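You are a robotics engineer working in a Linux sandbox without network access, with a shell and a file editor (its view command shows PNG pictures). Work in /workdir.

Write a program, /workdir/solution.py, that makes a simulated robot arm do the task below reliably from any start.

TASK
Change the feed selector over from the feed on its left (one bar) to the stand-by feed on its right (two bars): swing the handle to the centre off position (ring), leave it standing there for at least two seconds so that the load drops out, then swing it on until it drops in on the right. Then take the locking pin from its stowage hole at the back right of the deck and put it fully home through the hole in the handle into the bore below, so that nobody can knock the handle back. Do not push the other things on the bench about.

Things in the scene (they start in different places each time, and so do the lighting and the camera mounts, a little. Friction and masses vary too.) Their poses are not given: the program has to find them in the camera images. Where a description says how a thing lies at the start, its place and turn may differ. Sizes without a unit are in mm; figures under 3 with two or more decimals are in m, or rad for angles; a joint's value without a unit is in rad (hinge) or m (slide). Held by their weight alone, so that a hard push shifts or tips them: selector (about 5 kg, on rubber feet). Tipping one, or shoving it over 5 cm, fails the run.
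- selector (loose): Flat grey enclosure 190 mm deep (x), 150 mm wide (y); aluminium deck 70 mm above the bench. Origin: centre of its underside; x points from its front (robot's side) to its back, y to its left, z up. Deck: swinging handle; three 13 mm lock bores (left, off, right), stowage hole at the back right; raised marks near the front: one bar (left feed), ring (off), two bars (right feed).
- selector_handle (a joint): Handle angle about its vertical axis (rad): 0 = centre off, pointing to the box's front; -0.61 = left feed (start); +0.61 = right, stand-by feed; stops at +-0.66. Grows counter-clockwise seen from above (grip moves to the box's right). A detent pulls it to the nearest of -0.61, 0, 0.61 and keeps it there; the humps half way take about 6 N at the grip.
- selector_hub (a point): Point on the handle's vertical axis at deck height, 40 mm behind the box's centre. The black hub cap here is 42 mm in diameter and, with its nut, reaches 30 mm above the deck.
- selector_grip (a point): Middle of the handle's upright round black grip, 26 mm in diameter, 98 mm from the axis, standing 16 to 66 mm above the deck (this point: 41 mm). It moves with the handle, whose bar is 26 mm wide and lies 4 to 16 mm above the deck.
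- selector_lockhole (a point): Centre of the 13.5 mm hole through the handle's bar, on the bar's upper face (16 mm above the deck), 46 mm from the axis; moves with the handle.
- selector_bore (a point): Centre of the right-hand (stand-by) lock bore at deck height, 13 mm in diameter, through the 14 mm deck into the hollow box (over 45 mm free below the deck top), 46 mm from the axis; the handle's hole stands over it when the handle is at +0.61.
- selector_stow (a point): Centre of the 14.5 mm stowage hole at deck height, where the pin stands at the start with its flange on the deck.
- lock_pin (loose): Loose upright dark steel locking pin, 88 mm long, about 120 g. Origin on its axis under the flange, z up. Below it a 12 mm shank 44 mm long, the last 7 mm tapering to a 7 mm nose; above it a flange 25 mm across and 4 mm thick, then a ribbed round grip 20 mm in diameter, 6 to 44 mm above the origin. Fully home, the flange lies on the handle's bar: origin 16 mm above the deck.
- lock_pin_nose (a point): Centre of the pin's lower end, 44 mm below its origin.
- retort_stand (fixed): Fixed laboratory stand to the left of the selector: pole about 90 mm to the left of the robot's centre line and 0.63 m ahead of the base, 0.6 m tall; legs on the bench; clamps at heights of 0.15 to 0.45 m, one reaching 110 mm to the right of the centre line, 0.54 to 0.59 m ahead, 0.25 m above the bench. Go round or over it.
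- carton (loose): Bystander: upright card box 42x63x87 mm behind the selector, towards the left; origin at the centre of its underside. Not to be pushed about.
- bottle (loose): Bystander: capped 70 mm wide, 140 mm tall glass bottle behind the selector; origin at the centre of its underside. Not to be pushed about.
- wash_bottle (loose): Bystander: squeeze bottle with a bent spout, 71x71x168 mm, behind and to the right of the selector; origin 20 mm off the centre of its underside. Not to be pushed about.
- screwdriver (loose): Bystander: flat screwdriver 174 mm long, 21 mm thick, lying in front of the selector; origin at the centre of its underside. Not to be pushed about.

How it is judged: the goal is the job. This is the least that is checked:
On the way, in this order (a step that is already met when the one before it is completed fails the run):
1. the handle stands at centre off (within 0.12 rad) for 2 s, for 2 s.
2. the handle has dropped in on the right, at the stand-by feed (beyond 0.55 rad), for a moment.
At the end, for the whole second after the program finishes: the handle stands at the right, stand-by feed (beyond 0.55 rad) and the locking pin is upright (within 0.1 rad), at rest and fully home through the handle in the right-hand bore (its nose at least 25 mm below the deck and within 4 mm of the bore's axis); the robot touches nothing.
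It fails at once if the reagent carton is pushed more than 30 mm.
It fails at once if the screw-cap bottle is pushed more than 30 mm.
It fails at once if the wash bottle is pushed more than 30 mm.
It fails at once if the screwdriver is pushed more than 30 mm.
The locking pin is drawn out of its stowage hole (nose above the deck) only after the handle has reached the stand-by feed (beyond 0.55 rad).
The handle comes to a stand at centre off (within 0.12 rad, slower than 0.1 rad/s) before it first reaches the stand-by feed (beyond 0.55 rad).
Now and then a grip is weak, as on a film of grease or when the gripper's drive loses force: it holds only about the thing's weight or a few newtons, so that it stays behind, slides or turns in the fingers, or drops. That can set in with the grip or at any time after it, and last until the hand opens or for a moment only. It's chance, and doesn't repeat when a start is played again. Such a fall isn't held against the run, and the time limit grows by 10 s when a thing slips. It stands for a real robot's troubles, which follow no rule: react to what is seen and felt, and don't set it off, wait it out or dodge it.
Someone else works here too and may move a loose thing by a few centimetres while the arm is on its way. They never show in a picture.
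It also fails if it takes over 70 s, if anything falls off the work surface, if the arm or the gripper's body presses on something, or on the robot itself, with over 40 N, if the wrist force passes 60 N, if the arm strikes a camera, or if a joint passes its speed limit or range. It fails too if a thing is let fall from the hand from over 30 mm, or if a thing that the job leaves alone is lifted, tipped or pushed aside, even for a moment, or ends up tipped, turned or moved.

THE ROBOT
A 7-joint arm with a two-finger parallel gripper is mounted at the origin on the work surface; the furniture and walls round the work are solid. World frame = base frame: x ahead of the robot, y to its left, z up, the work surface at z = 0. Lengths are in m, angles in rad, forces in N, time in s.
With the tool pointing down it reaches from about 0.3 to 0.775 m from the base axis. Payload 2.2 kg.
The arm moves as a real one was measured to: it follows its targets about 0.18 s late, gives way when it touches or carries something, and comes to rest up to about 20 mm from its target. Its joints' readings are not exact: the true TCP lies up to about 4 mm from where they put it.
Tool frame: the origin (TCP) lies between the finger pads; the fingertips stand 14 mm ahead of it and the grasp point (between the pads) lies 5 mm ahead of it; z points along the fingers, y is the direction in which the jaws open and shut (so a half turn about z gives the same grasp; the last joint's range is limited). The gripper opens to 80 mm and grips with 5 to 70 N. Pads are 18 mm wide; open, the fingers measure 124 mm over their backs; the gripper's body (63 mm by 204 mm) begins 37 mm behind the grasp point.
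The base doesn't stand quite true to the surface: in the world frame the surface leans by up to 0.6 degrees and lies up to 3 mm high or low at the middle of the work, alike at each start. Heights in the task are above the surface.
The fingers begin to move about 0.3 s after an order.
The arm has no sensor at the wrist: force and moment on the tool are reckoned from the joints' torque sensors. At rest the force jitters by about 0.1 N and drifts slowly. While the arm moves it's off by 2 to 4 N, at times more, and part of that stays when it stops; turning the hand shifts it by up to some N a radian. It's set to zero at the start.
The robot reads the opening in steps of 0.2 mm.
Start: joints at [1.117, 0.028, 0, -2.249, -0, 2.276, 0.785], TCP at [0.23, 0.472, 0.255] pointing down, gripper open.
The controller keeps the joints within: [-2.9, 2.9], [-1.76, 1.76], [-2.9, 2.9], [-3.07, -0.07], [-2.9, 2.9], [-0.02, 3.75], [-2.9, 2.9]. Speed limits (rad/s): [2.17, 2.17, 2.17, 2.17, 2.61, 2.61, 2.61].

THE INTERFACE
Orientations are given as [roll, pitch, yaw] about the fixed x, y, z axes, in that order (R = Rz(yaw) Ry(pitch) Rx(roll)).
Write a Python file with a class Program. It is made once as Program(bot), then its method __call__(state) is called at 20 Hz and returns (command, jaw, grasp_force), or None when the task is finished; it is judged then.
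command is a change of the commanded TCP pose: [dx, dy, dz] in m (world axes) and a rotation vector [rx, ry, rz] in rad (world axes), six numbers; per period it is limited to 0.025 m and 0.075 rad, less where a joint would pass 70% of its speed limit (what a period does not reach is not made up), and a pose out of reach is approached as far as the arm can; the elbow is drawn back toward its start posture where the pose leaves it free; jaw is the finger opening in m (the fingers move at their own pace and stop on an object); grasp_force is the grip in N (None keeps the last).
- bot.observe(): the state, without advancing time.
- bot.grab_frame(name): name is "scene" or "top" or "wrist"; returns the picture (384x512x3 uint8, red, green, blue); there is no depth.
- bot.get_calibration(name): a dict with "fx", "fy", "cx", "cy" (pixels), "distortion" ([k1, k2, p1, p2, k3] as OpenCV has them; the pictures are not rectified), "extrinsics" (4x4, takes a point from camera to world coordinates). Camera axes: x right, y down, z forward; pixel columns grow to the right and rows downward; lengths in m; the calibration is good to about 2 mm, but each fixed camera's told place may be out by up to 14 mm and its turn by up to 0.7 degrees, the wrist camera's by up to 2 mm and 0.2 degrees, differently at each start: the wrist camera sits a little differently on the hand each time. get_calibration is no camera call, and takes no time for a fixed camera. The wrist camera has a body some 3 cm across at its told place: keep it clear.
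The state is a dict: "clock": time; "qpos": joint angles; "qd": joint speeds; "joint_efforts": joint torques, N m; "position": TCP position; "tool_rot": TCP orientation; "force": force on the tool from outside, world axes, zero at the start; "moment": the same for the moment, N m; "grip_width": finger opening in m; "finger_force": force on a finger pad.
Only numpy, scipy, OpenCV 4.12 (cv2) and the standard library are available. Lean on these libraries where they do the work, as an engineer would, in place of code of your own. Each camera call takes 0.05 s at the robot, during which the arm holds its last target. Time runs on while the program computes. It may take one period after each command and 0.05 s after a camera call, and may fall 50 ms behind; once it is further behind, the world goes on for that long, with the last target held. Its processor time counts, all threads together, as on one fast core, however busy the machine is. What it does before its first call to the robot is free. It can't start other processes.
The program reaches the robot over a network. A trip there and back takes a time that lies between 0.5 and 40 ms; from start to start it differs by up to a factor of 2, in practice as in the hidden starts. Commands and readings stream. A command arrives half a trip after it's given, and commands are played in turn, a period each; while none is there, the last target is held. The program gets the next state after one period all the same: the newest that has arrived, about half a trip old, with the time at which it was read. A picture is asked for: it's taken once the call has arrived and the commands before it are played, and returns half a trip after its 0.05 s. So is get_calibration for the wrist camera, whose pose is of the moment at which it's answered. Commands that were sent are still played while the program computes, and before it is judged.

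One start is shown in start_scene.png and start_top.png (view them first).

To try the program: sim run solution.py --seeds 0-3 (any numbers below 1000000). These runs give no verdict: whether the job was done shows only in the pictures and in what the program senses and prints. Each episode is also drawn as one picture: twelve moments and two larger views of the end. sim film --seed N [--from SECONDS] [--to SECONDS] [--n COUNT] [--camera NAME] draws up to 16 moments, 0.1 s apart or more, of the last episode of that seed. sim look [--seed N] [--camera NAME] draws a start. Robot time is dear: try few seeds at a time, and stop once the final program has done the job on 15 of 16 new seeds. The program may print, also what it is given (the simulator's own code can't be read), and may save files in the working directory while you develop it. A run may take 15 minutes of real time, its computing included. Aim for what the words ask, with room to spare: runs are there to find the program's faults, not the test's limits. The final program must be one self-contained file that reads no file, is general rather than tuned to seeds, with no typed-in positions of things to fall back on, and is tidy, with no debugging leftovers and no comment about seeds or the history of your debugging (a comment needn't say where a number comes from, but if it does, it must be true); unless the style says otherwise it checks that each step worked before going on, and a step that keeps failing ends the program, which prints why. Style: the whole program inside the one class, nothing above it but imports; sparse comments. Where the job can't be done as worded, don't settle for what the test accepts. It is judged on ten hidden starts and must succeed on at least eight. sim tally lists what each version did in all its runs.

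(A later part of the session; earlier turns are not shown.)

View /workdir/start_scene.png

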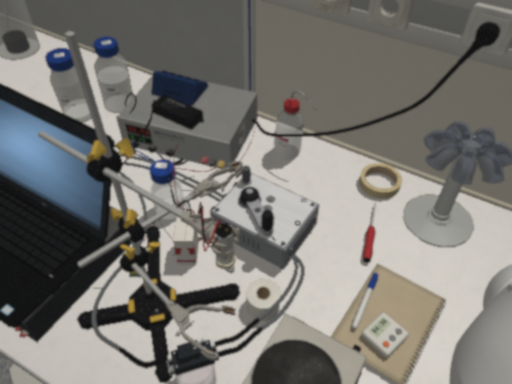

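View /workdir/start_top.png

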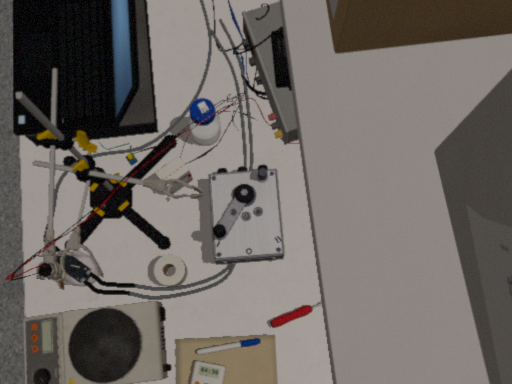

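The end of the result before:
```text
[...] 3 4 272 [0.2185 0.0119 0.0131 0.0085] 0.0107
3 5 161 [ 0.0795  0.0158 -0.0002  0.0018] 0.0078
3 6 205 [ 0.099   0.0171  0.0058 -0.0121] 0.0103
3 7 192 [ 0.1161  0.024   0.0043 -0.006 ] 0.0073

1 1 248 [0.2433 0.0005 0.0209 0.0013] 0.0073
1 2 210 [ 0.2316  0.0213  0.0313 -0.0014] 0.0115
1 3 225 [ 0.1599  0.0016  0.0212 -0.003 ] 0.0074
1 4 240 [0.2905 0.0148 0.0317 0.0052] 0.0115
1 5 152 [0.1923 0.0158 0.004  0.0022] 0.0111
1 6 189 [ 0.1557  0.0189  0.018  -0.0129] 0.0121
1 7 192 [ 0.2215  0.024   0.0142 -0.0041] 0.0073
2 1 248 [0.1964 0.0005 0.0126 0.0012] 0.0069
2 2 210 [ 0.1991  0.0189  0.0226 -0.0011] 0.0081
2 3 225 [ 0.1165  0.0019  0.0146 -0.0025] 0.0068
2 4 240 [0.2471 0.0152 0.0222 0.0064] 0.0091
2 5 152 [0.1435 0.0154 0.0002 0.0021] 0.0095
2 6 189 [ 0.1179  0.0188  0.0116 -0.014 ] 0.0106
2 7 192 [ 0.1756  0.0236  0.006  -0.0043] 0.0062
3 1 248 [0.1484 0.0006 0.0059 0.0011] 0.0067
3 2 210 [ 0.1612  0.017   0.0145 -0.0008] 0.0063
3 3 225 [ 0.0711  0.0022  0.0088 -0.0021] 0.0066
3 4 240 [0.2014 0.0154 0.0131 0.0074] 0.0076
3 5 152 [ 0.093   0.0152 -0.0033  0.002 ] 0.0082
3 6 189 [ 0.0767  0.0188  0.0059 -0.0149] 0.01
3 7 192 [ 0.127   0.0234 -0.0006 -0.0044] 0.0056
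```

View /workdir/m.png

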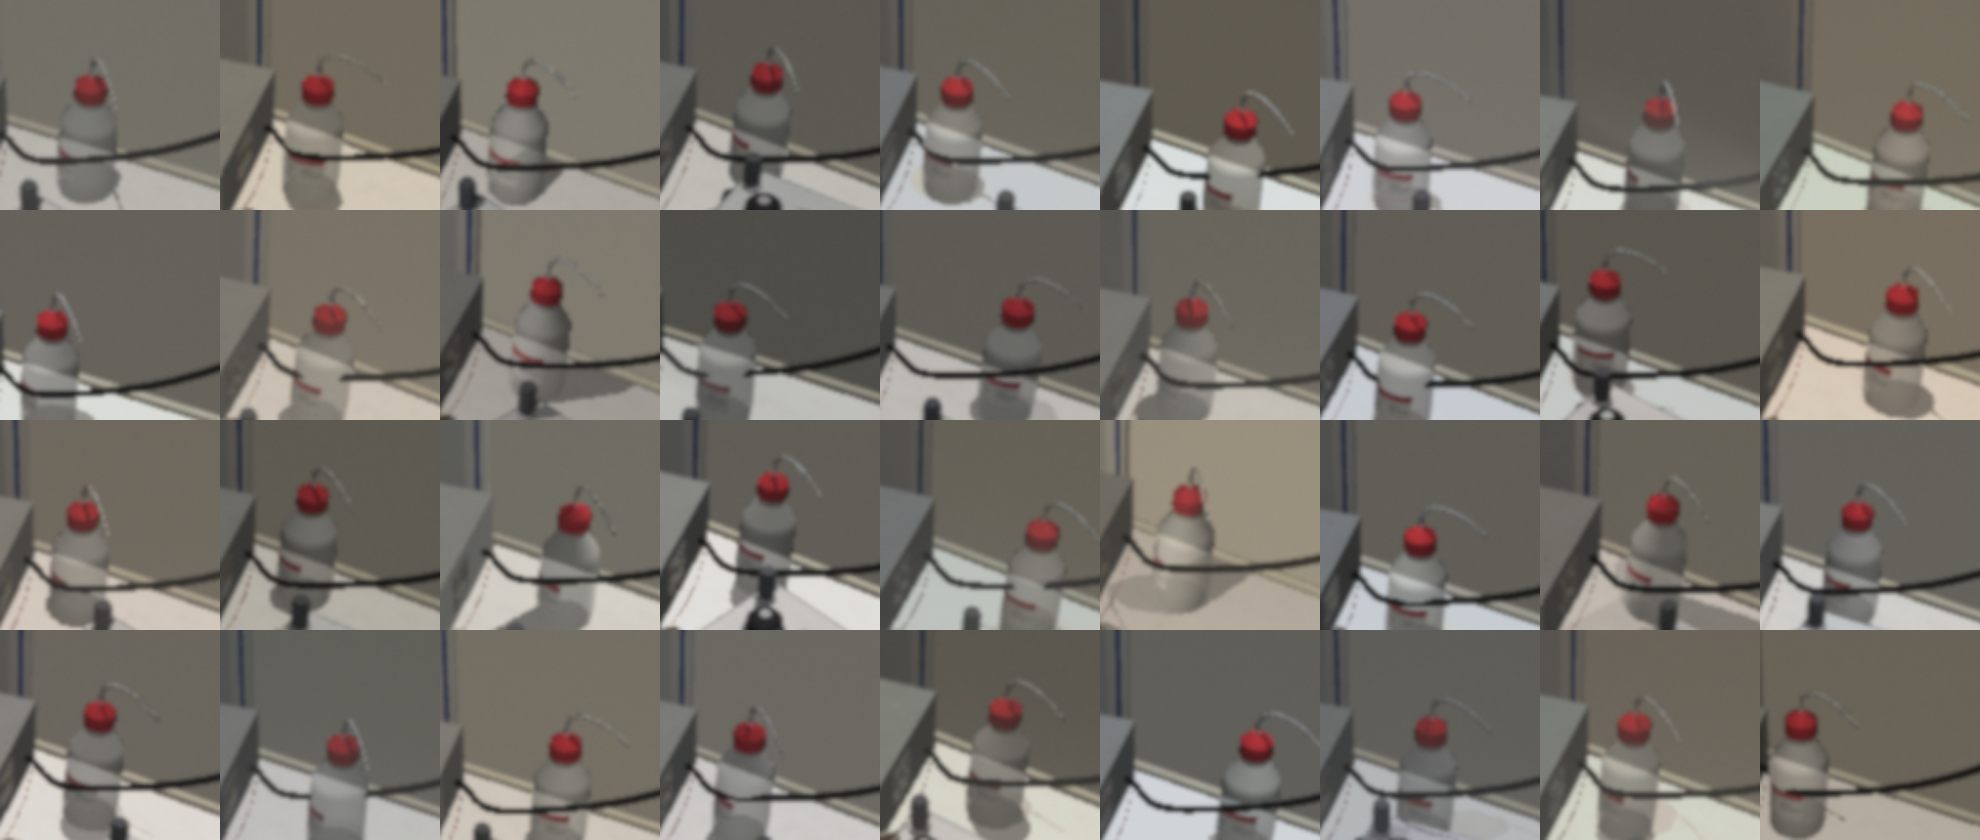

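```bash
cd /workdir; python3 - <<'E'
import re
s=open('solution.py').read()
def rep(a,b):
    global s
    assert a in s,a
    s=s.replace(a,b)
def between(a,b,n):
    global s
    i=s.index(a);j=s.index(b,i) if b else len(s);s=s[:i]+n+s[j:]
rep("and each joint's dead band.","and each joint's dead band and extra lag.")
rep("[0.002, 0.016, 0.002, 0.014, 0.006, 0.009, 0.013])","[0.0015, 0.015, 0.0015, 0.012, 0.009, 0.012, 0.017])\n    EXTRA_LAG = np.array([0.05, 0.07, 0.01, 0.09, 0.0, 0.0, 0.03])")
rep("        offset = self.trim + 0.6 * gain * error + jacobian @ self.push","        lead = self.EXTRA_LAG * (inverse @ advance) / self.DT\n        offset = self.trim + 0.6 * gain * error + jacobian @ (self.push + lead)")
rep('''        rest = np.array(self.state["force"])''','''        rest, trim = np.array(self.state["force"]), self.trim''')
rep('''                self.goal = self.reading()
                return False''','''                self.stand()
                self.trim = trim
                return False''')
rep('''    def wait(self, seconds):''','''    def stand(self):
        self.goal = self.lagged = self.reading()
        self.history = [self.goal] * 3

    def wait(self, seconds):''')
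rep('''        self.goal = self.sent = self.lagged = self.reading()
        self.history = [self.goal] * 3
''','''        self.stand()
        self.sent = self.goal
''')
rep("/ 0.75)","/ 0.8)")
# outline fit returns per-point verdicts
rep('''returns x and which points in view agree."""''','''returns x and, per point, whether it is in view and agrees."""''')
rep("return x, np.zeros(1, bool)","return x, shown, shown & False")
rep('''        return x, found & (np.abs(misses(x)) < 1.0)''','''        agree = shown.copy()
        agree[shown] = found & (np.abs(misses(x)) < 1.0)
        return x, shown, agree''')
rep("x, agree = self.fit_outline(self.placed, self.selector_outline, x, x * [1, 1, 1, 0, 0, 1],\n                                    np","x, shown, agree = self.fit_outline(self.placed, self.selector_outline, x, x * [1, 1, 1, 0, 0, 1],\n                                           np")
rep("int(agree.sum()), len(agree)","int(agree.sum()), int(shown.sum())")
rep("agree.sum() >= 30 and agree.mean() > 0.5","agree.sum() >= max(30, 0.5 * shown.sum())")
between("    def pin_outline","    def standing_pin",'''    def pin_outline(self, pose, with_shank):
        """The pin's outline as seen from above; the first 15 points are the grip's edge on the flange."""
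        eye = self.apply(np.linalg.inv(pose), self.camera[:3, 3])
        near, reach = np.arctan2(eye[1], eye[0]), np.hypot(*eye[:2])
        fan = near + np.linspace(-1.25, 1.25, 15)

        def sides(radius, low, high, count):
            angles = near + np.array([1, -1]) * np.arccos(min(radius / reach, 1))
            (x1, x2), (y1, y2) = radius * np.cos(angles), radius * np.sin(angles)
            return [self.line([x1, y1, low], [x1, y1, high], count),
                    self.line([x2, y2, high], [x2, y2, low], count)]

        parts = [self.arc([0, 0, 0.006], 0.0096, fan), self.arc([0, 0, 0.0005], 0.0123, fan),
                 self.arc([0, 0, 0.044], 0.0092, fan + np.pi), *sides(0.0098, 0.008, 0.041, 12)]
        if with_shank:
            shank = np.vstack([self.arc([0, 0, -0.037], 0.0059, fan[[0, 2, -3, -1]]),
                               self.arc([0, 0, -0.044], 0.0035, fan[4:-4]), *sides(0.0059, -0.036, -0.02, 6)])
            at_flange = shank[:, :2] + (eye[:2] - shank[:, :2]) * shank[:, 2:3] / (shank[:, 2:3] - eye[2])
            parts.append(shank[np.linalg.norm(at_flange, axis=1) > 0.014])
        return np.vstack(parts)

    def fit_pin(self, hold, grid, spread, with_shank=False):
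        """Search and fit the pin about hold, the pose of the place on it where the pads belong."""
        def pose_of(x):
            return hold @ self.placed(x) @ self.shift(-self.PIN_HOLD * self.UP)

        def outline_of(pose):
            return self.pin_outline(pose, with_shank)

        trials = np.array(list(itertools.product(*grid)), float)
        scores = self.edge_scores(pose_of(trials), outline_of(pose_of(np.zeros(6))))
        x = trials[(scores - 1.5 * np.abs(trials[:, 4])).argmax()]
        x, shown, agree = self.fit_outline(pose_of, outline_of, x, x, np.array(spread))
        self.agreed = int(agree.sum()), int(shown.sum()), int(agree[:15].sum())
        if agree[:15].sum() >= 10 and (with_shank or agree.sum() > 0.5 * shown.sum()):
            return hold @ self.placed(x)

''')
rep('''    def best_of(self, poses, outline):
        """Index of the pose whose outline lies best on the picture's edges."""''','''    def edge_scores(self, poses, outline):
        """How well the outline lies on the picture's edges, for each of many poses."""''')
rep(".sum(1).argmax()",".sum(1)")
rep("trials[self.best_of(self.placed(trials), self.selector_outline(guess))]","trials[self.edge_scores(self.placed(trials), self.selector_outline(guess)).argmax()]")
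between("    def check_hold","    def look(self",'''    def holding(self):
        return 0.015 < self.state["grip_width"] < 0.026

    def check_hold(self):
        """Update how the pin sits in the fingers from the last picture; False if it is not seen there."""
        if not self.holding():
            return False
        spread = [0.0005, 0.002, 0.002, 0.008, 0.012, 0.001]
        near = ([0], np.arange(-0.003, 0.0031, 0.001), [0], [0], [0], [0])
        far = ([0], [-0.001, 0, 0.001], np.arange(-0.03, 0.01, 0.0015), [0], np.arange(-0.3, 0.31, 0.025), [0])
        for grid in (near, far):
            hold = self.fit_pin(self.hand @ self.held, grid, spread, True)
            if hold is not None:
                self.held = np.linalg.inv(self.hand) @ hold
                return True
        return False

''')
between('''            rows += [[x, y, z, r, 0.03, 1] for z, r in ((0.09''',"        if with_selector",'''            rows += [[x, y, z, 0.037, 0.03, 1] for z in (0.1, 0.135)]
            rows += [[x + r * np.cos(a), y + r * np.sin(a), z, 0.004, 0.015, 0.15]
                     for a in np.arange(2.0, 3.5, 0.2) for r, z in ((0.03, 0.195), (0.06, 0.19), (0.085, 0.173))]
''')
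between("    def survey(self):","    def box_yaw",'''    def survey(self):
        """Look at the selector and what stands behind it from high up."""
        place = self.SURVEY.copy()
        if self.box is not None:
            place[0], place[2] = np.clip(self.apply(self.box, self.STOW)[0] - 0.09, 0.46, 0.55), 0.29
        for offset in ((0, 0, 0), (0.02, -0.04, -0.02), (-0.03, 0.02, 0)):
            yield from self.travel((place + offset, self.attitude(-0.45, 0.4)), 0.16)
            yield from self.settle(0.01)
            if self.look():
                self.find_bottles()
                return
        raise self.Failed("the selector is not to be seen")

''')
between("    def pin_pose","    def carry_pose",'''    def pin_pose(self, origin, yaw):
        """Hand pose for taking the pin that stands with its origin at a point of the selector."""
        return self.pads_at(self.apply(self.box, origin + self.PIN_HOLD * self.UP), self.attitude(yaw, 0))

    def plan_pin(self):
        """The hand's turn at the stowage hole and at the bore that leaves most room."""
        spheres = self.obstacles(True)
        yaws = np.arange(-2.0, 2.11, 0.1)

        def cost(points):
            poses = [self.pin_pose(point, yaw) for yaw in yaws for point in points]
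            return self.crowding(poses, spheres).reshape(len(yaws), -1).max(1)

        take = cost([self.STOW + step for step in (0, 0.035 * self.UP, 0.07 * self.UP, self.PIN_VIEW)])
        carry = cost([(self.STOW + self.bore()) / 2 + [0, -0.008, 0.07]])
        put = cost([self.bore(height) for height in (self.BAR_TOP, 0.045, 0.075)])
        i, j = np.indices((len(yaws), len(yaws)))
        total = take[i] + carry[(i + j) // 2] + put[j] + 0.25 * abs(yaws[i] - yaws[j]) + 0.02 * abs(yaws[i] + 0.45)
        best = np.unravel_index(total.argmin(), total.shape)
        print('plan', total.min(), take[best[0]], put[best[1]], yaws[list(best)], self.bottles)
        return yaws[list(best)]

''')
i=s.index("    def lock(self)");h,t=s[:i],s[i:];t=t.replace(", lean","");s=h+t
rep("self.bore(0.08)","self.bore(0.075)")
rep('''                if 0.016 < self.state["grip_width"] < 0.023:
                    return True''','''                if self.holding():
                    return True''')
between("    def draw_pin","    def carry_pin",'''    def draw_pin(self):
        """Lift the pin out of the stowage hole; if it slides in the fingers, put it back."""
        seat, held = self.goal, self.held
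        for lift in (0.022, 0.048):
            free = yield from self.move((self.goal[0] + lift * self.UP, self.goal[1]), 0.06, 15.0)
            yield from self.wait(0.15)
            self.snap()
            seen = self.check_hold()
            slid = (self.held - held)[2, 3]
            print("slid", slid)
            if not free or not seen or slid > 0.005:
                print("The pin did not come up as it should; taking it again.")
                if self.holding():
                    yield from self.move((seat[0] + slid * self.UP, seat[1]), 0.06, 10.0)
                    yield from self.wait(0.2)
                return False
        return True

''')
rep("self.draw_pin(take_yaw)","self.draw_pin()")
rep("height = self.BAR_TOP + 0.008","height = self.BAR_TOP + 0.009")
rep('''        if self.nose()[2] < height - 0.004:
            yield from self.travel(self.carry_pose(start, take_yaw), 0.06)
''','')
rep('''return self.state["grip_width"] > 0.016''','return self.holding()')
between("    def insert_pin","    def let_go",'''    def insert_pin(self, yaw):
        """Put the held pin into the bore, feeling a little to either side if it meets the bar."""
        along = np.array([np.cos(yaw - self.box_yaw()), np.sin(yaw - self.box_yaw()), 0])
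        for side in (0, 0, 0.003, -0.003):
            if not (yield from self.line_up(self.bore() + side * along, yaw)):
                return
            if (yield from self.push_home()) or not self.holding():
                return
            print("The pin met the bar; lining it up again.")
            yield from self.rise(max(self.BAR_TOP - self.nose()[2], 0) + 0.008, 0.04)
        raise self.Failed("the pin does not go into the bore")

    def line_up(self, target, yaw):
        """Bring the nose just over target by eye; False if the pin is lost."""
        for _ in range(5):
            yield from self.settle(0.0012, 0.7)
            seen = self.look()
            self.check_hold()
            if not self.holding():
                return False
            miss, height = np.linalg.norm((self.nose() - target)[:2]), self.nose()[2] - self.BAR_TOP
            print("miss", miss, height)
            if seen and miss < 0.0015 and height < 0.012:
                break
            clearance = 0.022 if miss > 0.015 else 0.005
            if miss > 0.003 and height < clearance - 0.003:
                yield from self.rise(clearance - height, 0.05)
            yield from self.travel(self.carry_pose(target + (self.BAR_TOP + clearance) * self.UP, yaw), 0.04)
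        return True

    def push_home(self):
        """Lower the held pin, yielding sideways once it is in; True if it went well down the bore."""
        def down_to(height):
            return self.goal[0] + (height - self.nose()[2] - lead) * self.UP, self.goal[1]

        start, height = self.goal, self.nose()[2]

        def down_to(level):
            return start[0] + (level - height) * self.UP, start[1]

        if (yield from self.move(down_to(min(height, self.BAR_TOP - 0.012)), 0.025, 10.0)):
            self.firmness[:2] = 0
            yield from self.move(down_to(self.BAR_TOP - self.PIN_HALF - 0.003), 0.035, 12.0)
            self.trimming = 0.0
            yield from self.wait(0.3)
            self.stand()
        self.trimming, self.firmness[:] = 1.0, 1
        self.snap()
        self.check_hold()
        print("pushed", self.nose())
        return self.nose()[2] < -0.008

''')
rep('''        def down_to(height):
            return self.goal[0] + (height - self.nose()[2] - lead) * self.UP, self.goal[1]

''','')
rep("self.push_home(yaw)","self.push_home()")
open('solution.py','w').write(s)
E
bash dev/go.sh 3; python3 dev/v.py last log 22 50 4;python3 dev/v.py last img 'range(6,18)'
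```

View /workdir/m.png

```text
seed 3: ran (47.89 s, 1.38 s of it while the program computed)
  peaks (forces smoothed over 0.04 s; joint_speed as a share of its limit): {'wrist_N': 8.92, 'joint_speed': 0.5}
  printed:
    0 5.4 look True (186, 222) [ 520.4 -340.5   67.2] [ 0.005 -0.001 -0.037] w 79.9
       angle -0.6078139327959906
    plan (np.float64(0.05), (0.0, 0.1), (np.float64(0.02), np.float64(0.04)))
    1 8.4 look True (128, 157) [ 520.1 -341.4   67.1] [-0.001  0.004 -0.035] w 59.9
       angle -0.6102726738659949
    2 10.0 look True (83, 130) [ 521.2 -340.1   67.4] [ 0.    -0.002 -0.033] w 59.9
       angle -0.6251193288232455
    3 13.6 look True (75, 109) [ 522.4 -340.3   66.5] [ 0.002  0.003 -0.034] w 42.0
       angle -0.007382133349642237
    4 16.1 look True (84, 109) [ 522.3 -340.3   66.6] [ 0.001  0.002 -0.035] w 42.0
       angle -0.008364634303684632
    5 19.8 look True (70, 117) [ 523.3 -340.4   66.3] [ 0.002  0.002 -0.04 ] w 42.0
       angle 0.6179179792546835
    6 22.4 look True (163, 195) [ 521.2 -338.3   67. ] [ 0.007 -0.003 -0.036] w 49.9
    plan 0.6906586942387344 0.39642085188169607 0.2022762094165876 [1.6 1.4] {'wash': array([ 0.63430941, -0.49017336,  0.133     ]), 'glass': array([ 0.75067155, -0.20225691,  0.13      ])}
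    7 27.2 look True (170, 222) [ 519.5 -340.5   65.8] [-0.008  0.009 -0.041] w 40.0
       pin 7  (55, 69, 15) (array([-0.1,  0.3, -0.1]), array([-0.009, -0.008, -0.   ]))
       pin 8  (56, 69, 6) None
    9 30.8 look True (149, 201) [ 520.  -341.9   66.5] [-0.005  0.006 -0.04 ] w 37.9
       pin 9  (10, 69, 3) None
    seat None (10, 69, 3)
    10 32.9 look True (171, 222) [ 520.2 -342.1   67. ] [-0.01   0.007 -0.042] w 37.9
       pin 10  (58, 69, 15) (array([-0.1,  0.4, -0.2]), array([-0.015, -0.011, -0.   ]))
       pin 11  (55, 69, 5) None
    12 36.1 look True (150, 199) [ 521.4 -343.1   67. ] [-0.006  0.004 -0.039] w 37.9
       pin 12  (12, 69, 4) None
    seat None (12, 69, 4)
    13 37.8 look True (174, 222) [ 519.  -341.    66.7] [-0.007  0.009 -0.043] w 37.9
       pin 13  (61, 69, 15) (array([ 0.1,  0.5, -0.1]), array([-0.016, -0.003,  0.   ]))
       pin 14  (54, 69, 6) None
    15 41.0 look True (149, 198) [ 521.3 -343.2   67.1] [-0.007  0.003 -0.039] w 37.9
       pin 15  (11, 69, 4) None
    seat None (11, 69, 4)
    16 43.1 look True (170, 222) [ 520.2 -342.1   67. ] [-0.009  0.008 -0.043] w 37.9
       pin 16  (59, 69, 15) (array([-0.1,  0.5, -0.2]), array([-0.017, -0.01 ,  0.   ]))
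       pin 17  (54, 69, 7) None
    18 46.3 look True (148, 198) [ 521.4 -343.1   67.1] [-0.007  0.002 -0.039] w 37.9
       pin 18  (11, 69, 4) None
    seat None (11, 69, 4)
    Stopped at 46.3 s: the pin could not be put home
    saved 2154078
seed 3 drawn, picture: /workdir/pics/film_8_3.png
1 run
22.16 [ 509.9 -251.9  293.3] e [-1.4  1.6 -3.6 -0.4  2.3 -7. ] tr [-0.5 -3.5  0.8] F [ 0.5 -3.8 -1.2] 49.9 0 survey/settle
22.36 [ 507.7 -250.9  289.8] e [ 0.8  0.9  0.2 -1.4 -1.6 -2.8] tr [-0.5 -3.2  0.5] F [ 0.8 -2.8  0.6] 49.9 0 survey/settle
22.75 [ 507.8 -250.8  289.8] e [ 0.7  0.8  0.2 -0.9 -0.6 -1.9] tr [-0.2 -3.   0.6] F [ 0.6 -2.9  0.6] 49.9 0 lock/travel/move/follow
22.95 [ 507.8 -250.8  289. ] e [ 1.1 -1.1  0.3  1.4  0.8  9. ] tr [-0.1 -3.1  0.6] F [ 1.6 -2.1  1.3] 49.7 0 lock/travel/move/follow
23.15 [ 507.  -255.8  283.8] e [ 2.9 -1.3  3.4  9.6 -3.8  6. ] tr [ 0.2 -3.2  0.8] F [ 0.8 -0.6 -0.1] 40.4 0 lock/travel/move/follow
23.35 [ 509.1 -264.8  281.2] e [ 2.4 -0.5  2.7 10.1 -2.8  8.4] tr [ 0.3 -3.3  1. ] F [ 1.3 -1.6 -0.6] 40.0 0 lock/travel/move/follow
23.55 [ 512.  -275.7  278.7] e [ 1.6 -0.2  0.9 11.6 -0.3 12.3] tr [ 0.4 -3.3  1.1] F [-0.3 -1.1 -1.8] 40.0 0 lock/travel/move/follow
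23.75 [ 514.7 -289.7  274.9] e [ 1.5  1.4 -0.3 13.   1.4 16.6] tr [ 0.5 -3.2  1.1] F [-0.6  0.1 -0.8] 40.0 0 lock/travel/move/follow
23.95 [ 517.5 -304.8  270.1] e [ 1.4  2.8 -0.9 13.6  2.1 19.4] tr [ 0.6 -3.1  1.1] F [-0.7  0.5 -0. ] 40.0 0 lock/travel/move/follow
24.15 [ 521.1 -319.2  264.5] e [ 0.6  2.9 -1.1  6.8  7.4 23.6] tr [ 0.7 -2.9  1. ] F [-0.8 -0.3 -1.8] 40.0 0 lock/travel/move/follow
24.35 [ 525.  -332.8  258.4] e [-0.4  2.2 -0.7  2.3 11.7 19.1] tr [ 0.7 -2.8  1. ] F [-1.1  1.6 -0.4] 40.0 0 lock/travel/move/follow
24.55 [ 528.1 -346.   252. ] e [-0.8  1.7  0.2  1.1  9.8 15.7] tr [ 0.6 -2.7  1. ] F [ 0.1  0.1 -1.2] 40.0 0 lock/travel/move/follow
24.75 [ 530.4 -357.8  245.5] e [-0.6  1.   1.7 -1.8  6.6 13. ] tr [ 0.6 -2.6  1. ] F [-1.1  0.3 -1.3] 40.0 0 lock/travel/move/follow
24.95 [ 532.1 -367.5  239.7] e [-0.2  0.2  3.3 -4.7  2.5  9.1] tr [ 0.5 -2.6  1.2] F [-0.8  1.1 -1.6] 40.0 0 lock/travel/move/follow
25.15 [ 533.2 -374.8  235. ] e [ 0.4 -0.8  4.7 -7.  -2.2  4.5] tr [ 0.6 -2.6  1.4] F [-1.5  2.  -0.7] 40.0 0 lock/travel/move/follow
25.35 [ 533.7 -378.9  231.9] e [ 0.8 -1.7  5.8 -9.2 -6.5 -0.9] tr [ 0.6 -2.8  2. ] F [-1.1  1.1 -1. ] 40.0 0 ock/hover/travel/move/follow
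25.55 [ 534.3 -380.4  230.8] e [ 1.7 -2.   4.1 -9.7 -7.5 -3.3] tr [ 0.9 -3.3  3.4] F [-1.7  1.5 -1.4] 40.0 0 ock/hover/travel/move/follow
25.75 [ 541.2 -381.6  220.5] e [  4.2  -1.   -4.6 -11.2  -5.2  -3.8] tr [ 1.2 -3.4  3.3] F [-2.5 -0.2  0.8] 40.0 0 ock/hover/travel/move/follow
25.95 [ 554.7 -380.   188.3] e [  2.4  -2.6   4.  -17.7  -6.6 -10.1] tr [ 1.4 -3.5  3.3] F [-0.   0.1 -1.9] 40.0 0 lock/hover/settle
26.15 [ 562.2 -380.1  173.8] e [ -1.4  -2.5  11.  -17.6  -3.8 -11. ] tr [ 1.2 -4.2  5.7] F [-1.1  1.  -3.2] 40.0 0 lock/hover/settle
26.35 [ 564.  -386.4  181.8] e [-2.8  3.8  2.1 -4.4  6.3 -2.2] tr [ 0.6 -3.8  7.3] F [-1.7  1.1 -3.8] 40.0 0 lock/hover/settle
26.55 [ 564.6 -387.5  186.2] e [-3.3  4.9 -2.4  1.5 10.4 -1.6] tr [-0.2 -2.4  6.9] F [-0.9  0.4 -3.7] 40.0 0 lock/hover/settle
26.75 [ 564.1 -383.3  182.8] e [-2.7  0.7  1.  -1.5  3.1 -3.9] tr [-1.1 -1.7  6.7] F [-0.6 -0.8 -2.6] 40.0 0 lock/hover/settle
26.95 [ 562.9 -383.6  182.5] e [-1.5  1.   1.3 -0.3  0.6 -2.6] tr [-1.7 -1.6  7.2] F [ 0.  -0.5 -2.8] 40.0 0 lock/hover/settle
27.15 [ 562.8 -385.6  187.4] e [-1.4  3.  -3.6  5.1  5.6 -0.5] tr [-2.  -0.9  6.6] F [-0.2 -0.8 -3. ] 40.0 0 lock/hover/settle
27.53 [ 561.4 -381.5  183.4] e [ 0.1 -1.1  0.2  0.6 -2.4 -4.6] tr [-2.1 -0.9  6.4] F [-1.6 -2.  -2.5] 40.0 0 /take_pin/travel/move/follow
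27.73 [ 561.9 -381.2  180.5] e [ 4.  -1.7 -3.1 -0.7 -5.3 -4.1] tr [-1.7 -1.2  6. ] F [-1.6 -2.2 -2.1] 39.7 0 /take_pin/travel/move/follow
27.93 [ 571.  -380.7  167.3] e [ 4.7 -2.9 -4.  -2.7 -7.2 -4.2] tr [-1.2 -1.5  5.6] F [-2.2 -2.8 -0. ] 38.1 0 /take_pin/travel/move/follow
28.13 [ 583.7 -380.6  147.1] e [ 3.  -3.8  0.5 -3.7 -8.  -5.4] tr [-0.9 -1.7  5.5] F [-2.8 -1.  -1.5] 37.9 0 /take_pin/travel/move/follow
28.33 [ 591.5 -381.6  134. ] e [ 2.2 -3.2  3.7 -3.3 -8.9 -5.3] tr [-0.5 -2.3  6.1] F [-0.8 -1.5 -1.5] 37.9 0 lock/take_pin/settle
28.53 [ 593.3 -384.6  134.1] e [ 1.9 -0.4  1.5  0.9 -6.  -2.8] tr [ 0.1 -2.8  6.9] F [-0.8 -0.4 -2.5] 37.9 0 lock/take_pin/settle
28.73 [ 594.2 -386.9  136.5] e [ 1.1  1.9 -1.   5.  -2.4  1.2] tr [ 0.5 -2.4  6.7] F [-0.3  0.2 -3. ] 37.9 0 pin/hover/travel/move/follow
29.05 [ 594.4 -386.2  136.4] e [-0.7  1.7 -0.3  2.7 -1.4  2.1] tr [ 0.6 -1.9  6.5] F [ 0.2 -0.3 -3.1] 37.9 0 pin/hover/travel/move/follow
29.25 [ 581.7 -381.9  140.2] e [ -4.    1.4   3.   -6.3 -12.9  -2.5] tr [ 0.3 -1.8  6.6] F [ 0.1 -0.9 -3.3] 37.9 0 pin/hover/travel/move/follow
29.45 [ 552.9 -375.6  153.6] e [ -1.9   1.8   1.3  -8.8 -22.5  -2.9] tr [ 0.1 -1.7  6.8] F [ 1.7  0.  -1.8] 37.9 0 pin/hover/travel/move/follow
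29.65 [ 528.9 -370.6  170.4] e [  0.    2.5  -5.7  -1.5 -12.8   2. ] tr [ 0.1 -1.6  6.6] F [ 1. -0. -2.] 37.9 0 lock/seat_pin/hover/settle
29.85 [ 523.1 -369.2  178.4] e [ -0.5   2.6 -10.8   6.9   1.4   6.1] tr [ 0.1 -1.   4.3] F [ 0.6  0.4 -1.1] 37.9 0 lock/seat_pin/hover/settle
30.05 [ 520.6 -367.2  173.3] e [ 1.2  0.8 -5.4  4.7  1.5  6.1] tr [ 0.1 -0.4  2.1] F [ 1.4 -0.   1. ] 37.9 0 lock/seat_pin/hover/settle
30.25 [ 518.5 -364.6  167.4] e [ 3.2 -1.7  0.6 -1.8 -6.9  4.5] tr [ 0.9 -0.7  1.7] F [ 0.3 -1.   0.6] 37.9 0 lock/seat_pin/hover/settle
30.45 [ 519.6 -364.   165.9] e [ 2.1 -2.3  2.1 -1.1 -4.7  2.9] tr [ 1.7 -1.3  2.2] F [ 0.3 -1.3 -0.3] 37.9 0 lock/seat_pin/hover/settle
30.65 [ 522.3 -365.3  168.2] e [-0.6 -1.  -0.2  4.6  3.9  2.3] tr [ 1.8 -1.8  2.5] F [-1.  -0.4 -2. ] 37.9 0 lock/seat_pin/hover/settle
31.04 [ 522.4 -365.4  166.9] e [-0.7 -0.9  1.1  3.8  2.7  2.3] tr [ 1.5 -2.   2.5] F [-0.4 -0.3 -0.7] 37.9 0 ock/hover/travel/move/follow
31.24 [ 528.5 -369.   169.9] e [ 1.5 -1.3  1.3  6.6  7.3  7.8] tr [ 1.6 -2.2  2.8] F [-2.7 -0.2 -3.1] 37.9 0 ock/hover/travel/move/follow
31.44 [ 552.4 -380.8  185.3] e [-2.7  1.2 -6.3 12.2 18.5  5.6] tr [ 1.6 -2.2  2.6] F [-1.  -0.1 -1.6] 37.9 0 lock/hover/settle
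31.64 [ 561.1 -382.6  183.3] e [-1.6 -1.6 -0.5 -0.   1.2 -1. ] tr [ 1.2 -2.3  2.2] F [-1.1 -1.4 -0.9] 37.9 0 lock/hover/settle
31.84 [ 559.3 -381.6  175.2] e [ 1.5 -3.2  8.1 -6.8 -9.8 -1.9] tr [ 1.4 -3.1  3.8] F [-0.9 -1.3 -0.8] 37.9 0 lock/hover/settle
32.04 [ 560.7 -384.8  178.6] e [ 0.3 -0.2  4.9 -2.4 -3.4 -0.2] tr [ 1.7 -3.6  5.7] F [-0.7  0.4 -2.5] 37.9 0 lock/hover/settle
32.24 [ 563.9 -387.6  184.1] e [-2.8  2.7 -0.7  4.2  6.2  0.7] tr [ 1.2 -3.1  6.1] F [-1.1  0.1 -3.6] 37.9 0 lock/hover/settle
32.44 [ 564.  -387.7  188.1] e [-2.9  2.8 -4.7  5.4  7.9  0.6] tr [ 0.4 -2.3  5.1] F [-2.  -0.7 -3.6] 37.9 0 lock/hover/settle
32.64 [ 562.5 -386.3  187.2] e [-1.4  1.3 -3.7 -0.1  0.4  0. ] tr [-0.2 -1.7  3.9] F [-1.7 -1.7 -2.5] 37.9 0 lock/hover/settle
32.84 [ 560.2 -384.2  183.6] e [ 0.9 -0.8 -0.1 -5.3 -6.5 -0.6] tr [-0.2 -1.7  3.5] F [-1.  -1.7 -1.1] 37.9 0 lock/hover/settle
33.23 [ 560.2 -384.1  183.5] e [ 1.1 -0.8 -0.2 -5.2 -6.4 -0.6] tr [ 0.1 -2.   3.5] F [-0.9 -1.1 -1. ] 37.9 0 /take_pin/travel/move/follow
33.42 [ 563.4 -385.   179. ] e [ 2.8 -0.2 -2.5  0.2  1.6 -2.2] tr [ 0.5 -2.1  3.1] F [-2.3 -2.2 -0.1] 37.9 0 /take_pin/travel/move/follow
33.62 [ 573.7 -384.3  162.2] e [ 3.5 -1.4 -0.4 -1.6 -0.7 -8.2] tr [ 0.8 -2.1  3. ] F [-2.4 -0.7 -2. ] 37.9 0 /take_pin/travel/move/follow
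33.83 [ 586.9 -384.1  142.9] e [ 1.9 -2.1  3.4 -2.7 -1.8 -9.4] tr [ 1.  -2.3  3.1] F [-1.4  0.1 -1.8] 37.9 0 /take_pin/travel/move/follow
34.02 [ 594.  -384.7  132. ] e [ 0.9 -1.9  6.1 -3.2 -2.3 -8.4] tr [ 1.2 -2.7  4.3] F [-1.9  0.7 -2.4] 37.9 0 lock/take_pin/settle
34.23 [ 596.1 -386.6  133.9] e [-0.2 -0.1  2.9  0.4  2.4 -3.2] tr [ 1.3 -2.9  5.5] F [-1.   0.8 -2.4] 37.9 0 lock/take_pin/settle
34.42 [ 597.4 -387.6  135.9] e [-1.5  1.   0.8  2.9  6.1 -2.2] tr [ 1.  -2.7  5.9] F [-1.1  1.4 -3. ] 37.9 0 lock/take_pin/settle
34.74 [ 597.6 -387.7  138.1] e [-2.   1.2 -1.2  2.   4.6 -2.9] tr [ 0.5 -2.4  5.8] F [-0.2  1.  -4. ] 37.9 0 pin/hover/travel/move/follow
34.94 [ 588.7 -384.3  140.4] e [-4.9  0.8  1.6 -2.6 -6.2 -3.6] tr [-0.  -2.2  5.7] F [ 2.8 -1.  -3.2] 37.9 0 pin/hover/travel/move/follow
35.14 [ 560.7 -378.   149.4] e [ -2.2   0.9   3.8  -9.7 -23.   -3.7] tr [-0.2 -2.2  5.9] F [ 1.  -0.7 -2.6] 37.9 0 pin/hover/travel/move/follow
35.34 [ 533.9 -373.3  166.7] e [ -0.2   2.6  -2.5  -5.2 -15.7  -0. ] tr [-0.3 -2.1  5.9] F [-0.5 -0.9 -1.5] 37.9 0 lock/seat_pin/hover/settle
35.54 [ 523.5 -371.2  178.5] e [  0.2   3.  -10.    4.1   0.4   5.2] tr [-0.2 -1.6  4.4] F [-0.9 -0.9 -1.3] 37.9 0 lock/seat_pin/hover/settle
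35.74 [ 521.8 -369.9  175.7] e [ 0.6  2.1 -6.6  5.2  3.6  5.1] tr [-0.2 -0.8  1.9] F [ 0.6 -2.   0.2] 37.9 0 lock/seat_pin/hover/settle
35.94 [ 519.3 -366.1  169.6] e [ 2.9 -1.6 -0.4 -1.7 -4.5  2.3] tr [ 0.4 -0.9  1.2] F [ 0.  -1.4  0.3] 37.9 0 lock/seat_pin/hover/settle
36.14 [ 519.7 -365.1  166.7] e [ 2.5 -2.6  2.5 -3.5 -6.   0.8] tr [ 1.2 -1.6  1.7] F [-0.5 -1.3 -0.7] 37.9 0 ock/hover/travel/move/follow
36.54 [ 523.6 -367.5  169.8] e [ 0.6 -1.1  0.1  5.1  6.4  7. ] tr [ 1.2 -1.8  1.9] F [-1.5  0.4 -2.6] 37.9 0 ock/hover/travel/move/follow
36.74 [ 540.9 -375.8  179. ] e [-0.5 -0.3 -3.1 11.1 16.5  9.2] tr [ 1.3 -1.9  1.8] F [-2.1 -0.6 -3. ] 37.9 0 ock/hover/travel/move/follow
36.94 [ 560.7 -384.1  186.2] e [-3.   0.1 -3.8  7.9 12.7  3.6] tr [ 1.1 -1.9  1.5] F [-1.4 -1.4 -1. ] 37.9 0 lock/hover/settle
37.14 [ 561.  -382.5  177.4] e [ 0.6 -3.3  6.4 -4.3 -5.8  0. ] tr [ 0.9 -2.5  2.2] F [ 0.7 -0.6 -0.6] 37.9 0 lock/hover/settle
37.34 [ 560.8 -383.9  176.7] e [ 1.4 -2.1  7.4 -4.2 -6.  -0.6] tr [ 1.4 -3.3  4.5] F [ 0.2  0.5 -0.4] 37.9 0 lock/hover/settle
37.54 [ 564.2 -387.7  182.9] e [-2.   1.6  1.1  2.7  3.9  0.8] tr [ 1.2 -3.2  5.5] F [ 0.8  0.6 -2. ] 37.9 0 lock/hover/settle
37.74 [ 565.5 -388.6  188.1] e [-3.3  2.6 -4.1  5.8  8.5  0.8] tr [ 0.3 -2.5  4.8] F [ 0.1 -0.7 -3. ] 37.9 0 lock/hover/settle
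38.12 [ 562.7 -386.7  186.3] e [-0.5  0.6 -2.2 -1.8 -2.5  0.2] tr [-0.2 -2.1  3.9] F [-0.1 -0.7 -1.6] 37.9 0 /take_pin/travel/move/follow
38.33 [ 563.2 -385.1  181. ] e [ 2.  -1.  -1.4 -4.9 -4.8 -2. ] tr [ 0.  -2.1  3.4] F [-0.7 -1.7 -0.8] 37.9 0 /take_pin/travel/move/follow
38.52 [ 570.2 -385.   165.9] e [ 4.2 -1.   0.2 -3.2 -1.7 -6.2] tr [ 0.4 -2.3  3.3] F [-1.8 -2.5 -0.3] 37.9 0 /take_pin/travel/move/follow
38.73 [ 582.5 -384.4  147.3] e [ 3.2 -1.4  2.3 -4.3 -3.4 -7.3] tr [ 0.6 -2.3  3.4] F [ 0.4 -0.6 -1.1] 37.9 0 /take_pin/travel/move/follow
38.92 [ 591.4 -383.9  133.5] e [ 1.6 -1.9  5.3 -4.5 -3.7 -7.4] tr [ 1.  -2.6  4.1] F [-1.8 -0.6 -1.7] 37.9 0 lock/take_pin/settle
39.12 [ 594.1 -385.1  133. ] e [ 0.5 -0.7  3.5 -2.3 -0.4 -3.6] tr [ 1.3 -3.   5.5] F [-1.3  0.7 -1.2] 37.9 0 lock/take_pin/settle
39.33 [ 596.2 -386.5  135.9] e [-1.4  0.7  0.4  1.3  5.1 -1.9] tr [ 1.  -2.9  5.9] F [-0.9  0.5 -1.4] 37.9 0 lock/take_pin/settle
39.64 [ 596.5 -386.6  136.4] e [-2.1  1.   0.   1.8  5.8 -2.5] tr [ 0.5 -2.6  5.9] F [-0.9  1.  -1.7] 37.9 0 pin/hover/travel/move/follow
39.84 [ 588.2 -383.4  139.7] e [-5.7  0.8  2.  -2.  -3.1 -3.3] tr [-0.1 -2.5  6. ] F [ 1.2 -1.  -1.4] 37.9 0 pin/hover/travel/move/follow
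40.04 [ 560.1 -376.5  149.9] e [ -2.7   0.3   2.9  -9.4 -22.8  -4.6] tr [-0.3 -2.5  6.1] F [ 0.4 -1.4 -2.3] 37.9 0 pin/hover/travel/move/follow
40.24 [ 532.6 -372.7  166.8] e [ -0.    2.8  -3.   -5.3 -15.8  -0. ] tr [-0.4 -2.3  6.1] F [-0.1 -0.9 -3.4] 37.9 0 lock/seat_pin/hover/settle
40.44 [ 522.1 -370.9  178.2] e [  0.6   3.5 -10.    3.9   0.1   5.5] tr [-0.2 -1.7  4.6] F [-0.7 -2.  -3.5] 37.9 0 lock/seat_pin/hover/settle
40.64 [ 520.6 -369.4  175.5] e [ 0.7  2.4 -6.7  5.1  3.4  4.7] tr [-0.2 -0.9  2.1] F [-0.6 -2.3 -1.8] 37.9 0 lock/seat_pin/hover/settle
40.84 [ 518.9 -364.5  169.4] e [ 2.2 -2.5 -0.5 -2.6 -4.   0. ] tr [ 0.3 -1.   1.3] F [-2.1 -1.1 -0.3] 37.9 0 lock/seat_pin/hover/settle
41.04 [ 519.1 -363.8  166.5] e [ 2.  -3.2  2.4 -4.1 -5.6 -1.1] tr [ 0.9 -2.   1.8] F [-2.  -1.1 -0.9] 37.9 0 ock/hover/travel/move/follow
41.44 [ 522.2 -367.1  169.5] e [ 0.8 -0.8  0.2  4.6  6.8  7.5] tr [ 1.  -2.2  2. ] F [-2.5  0.2 -3.3] 37.9 0 ock/hover/travel/move/follow
41.64 [ 540.  -376.   179.2] e [-0.3  0.3 -3.3 11.8 16.8 10.4] tr [ 1.1 -2.2  1.9] F [-3.3  1.2 -1.5] 37.9 0 ock/hover/travel/move/follow
41.84 [ 560.5 -384.4  186.7] e [-3.1  0.4 -4.2  8.6 12.8  4.5] tr [ 0.9 -2.2  1.6] F [-1.6 -1.1 -0.2] 37.9 0 lock/hover/settle
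42.04 [ 560.7 -382.8  177.7] e [ 0.7 -3.1  6.3 -3.9 -6.2  0.9] tr [ 0.8 -2.7  2.3] F [-1.1 -1.9 -0.3] 37.9 0 lock/hover/settle
42.24 [ 560.4 -384.2  176.8] e [ 1.5 -1.9  7.5 -4.  -6.6 -0.3] tr [ 1.2 -3.5  4.5] F [-1.3 -2.1 -2.7] 37.9 0 lock/hover/settle
42.44 [ 564.1 -387.7  183.1] e [-2.1  1.5  1.2  3.   3.7  0.6] tr [ 1.1 -3.4  5.6] F [-1.3  0.1 -3.8] 37.9 0 lock/hover/settle
42.64 [ 565.4 -388.5  188.5] e [-3.4  2.4 -4.2  6.1  8.2  0.6] tr [ 0.1 -2.7  4.9] F [-0.8  0.4 -4. ] 37.9 0 lock/hover/settle
42.84 [ 564.1 -387.6  188.4] e [-2.   1.5 -4.1  2.   2.2  0.6] tr [-0.6 -2.2  3.6] F [-0.2  0.1 -3.5] 37.9 0 lock/hover/settle
43.04 [ 561.3 -385.7  184.7] e [ 0.7 -0.4 -0.4 -3.8 -6.2  0.6] tr [-0.7 -2.1  3.1] F [-0.6 -1.  -3.2] 37.9 0 lock/hover/settle
43.42 [ 560.8 -385.4  183.9] e [ 1.2 -0.7  0.3 -4.6 -7.3  0.6] tr [-0.4 -2.3  3.2] F [-0.4 -0.8 -2.4] 37.9 0 /take_pin/travel/move/follow
43.62 [ 563.1 -385.5  182.2] e [ 1.7 -0.7 -1.8 -0.8 -0.1 -1. ] tr [ 0.  -2.5  2.9] F [-1.9 -0.8 -1.7] 37.9 0 /take_pin/travel/move/follow
43.83 [ 569.5 -385.6  168.7] e [ 4.1 -0.7 -0.7 -1.4 -0.2 -5.7] tr [ 0.4 -2.6  2.7] F [-4.3 -0.1 -1.9] 37.9 0 /take_pin/travel/move/follow
44.02 [ 581.5 -385.6  149.7] e [ 3.3 -0.9  2.6 -2.9 -2.3 -7.5] tr [ 0.7 -2.6  2.8] F [-2.1 -0.  -1.2] 37.9 0 /take_pin/travel/move/follow
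44.23 [ 591.5 -385.2  135.2] e [ 1.8 -1.4  5.2 -2.9 -2.4 -7.6] tr [ 1.  -2.8  3.5] F [-2.3  0.4 -1.5] 37.9 0 lock/take_pin/settle
44.42 [ 594.8 -386.   132.6] e [ 0.8 -0.6  4.5 -1.7 -0.6 -4.6] tr [ 1.3 -3.1  4.9] F [-2.5  0.8 -1.5] 37.9 0 lock/take_pin/settle
44.62 [ 596.7 -387.2  135.1] e [-0.7  0.6  1.5  1.5  4.3 -1.7] tr [ 1.2 -3.   5.6] F [-2.5  1.1 -2.9] 37.9 0 lock/take_pin/settle
44.93 [ 596.6 -387.2  135.7] e [-1.   0.6  1.   0.5  2.6 -2.5] tr [ 1.  -2.8  5.8] F [-2.4  0.5 -3.2] 37.9 0 pin/hover/travel/move/follow
45.13 [ 589.6 -384.3  140.1] e [-5.8  0.8  1.8 -2.2 -3.8 -3.5] tr [ 0.5 -2.7  6. ] F [ 0.4 -1.3 -4.3] 37.9 0 pin/hover/travel/move/follow
45.33 [ 562.  -377.7  150.8] e [ -3.4   0.6   2.4  -9.2 -20.4  -4.4] tr [ 0.2 -2.7  6.2] F [ 0.1  0.4 -4. ] 37.9 0 pin/hover/travel/move/follow
45.53 [ 534.3 -373.8  167. ] e [ -0.5   3.1  -2.9  -5.4 -13.8   0.2] tr [ 0.1 -2.5  6.1] F [-0.6  0.1 -3.4] 37.9 0 lock/seat_pin/hover/settle
45.73 [ 523.9 -371.8  178.4] e [ 0.   3.6 -9.9  3.8  2.   5.6] tr [ 0.2 -1.9  4.6] F [-1.2  0.3 -3.5] 37.9 0 lock/seat_pin/hover/settle
45.93 [ 522.2 -370.4  175.8] e [ 0.3  2.6 -6.7  5.1  4.5  4.6] tr [ 0.1 -1.   2.2] F [-0.1 -0.4 -2.1] 37.9 0 lock/seat_pin/hover/settle
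46.13 [ 520.1 -365.7  169.7] e [ 2.3 -2.1 -0.5 -2.6 -3.4  0.5] tr [ 0.6 -1.   1.4] F [-1.4 -2.2 -2. ] 37.9 0 lock/seat_pin/hover/settle
46.33 [ 520.5 -364.7  166.9] e [ 1.8 -3.1  2.2 -4.2 -4.6 -1.1] tr [ 1.1 -1.7  1.7] F [-1.6 -1.5 -2.2] 37.9 0
```

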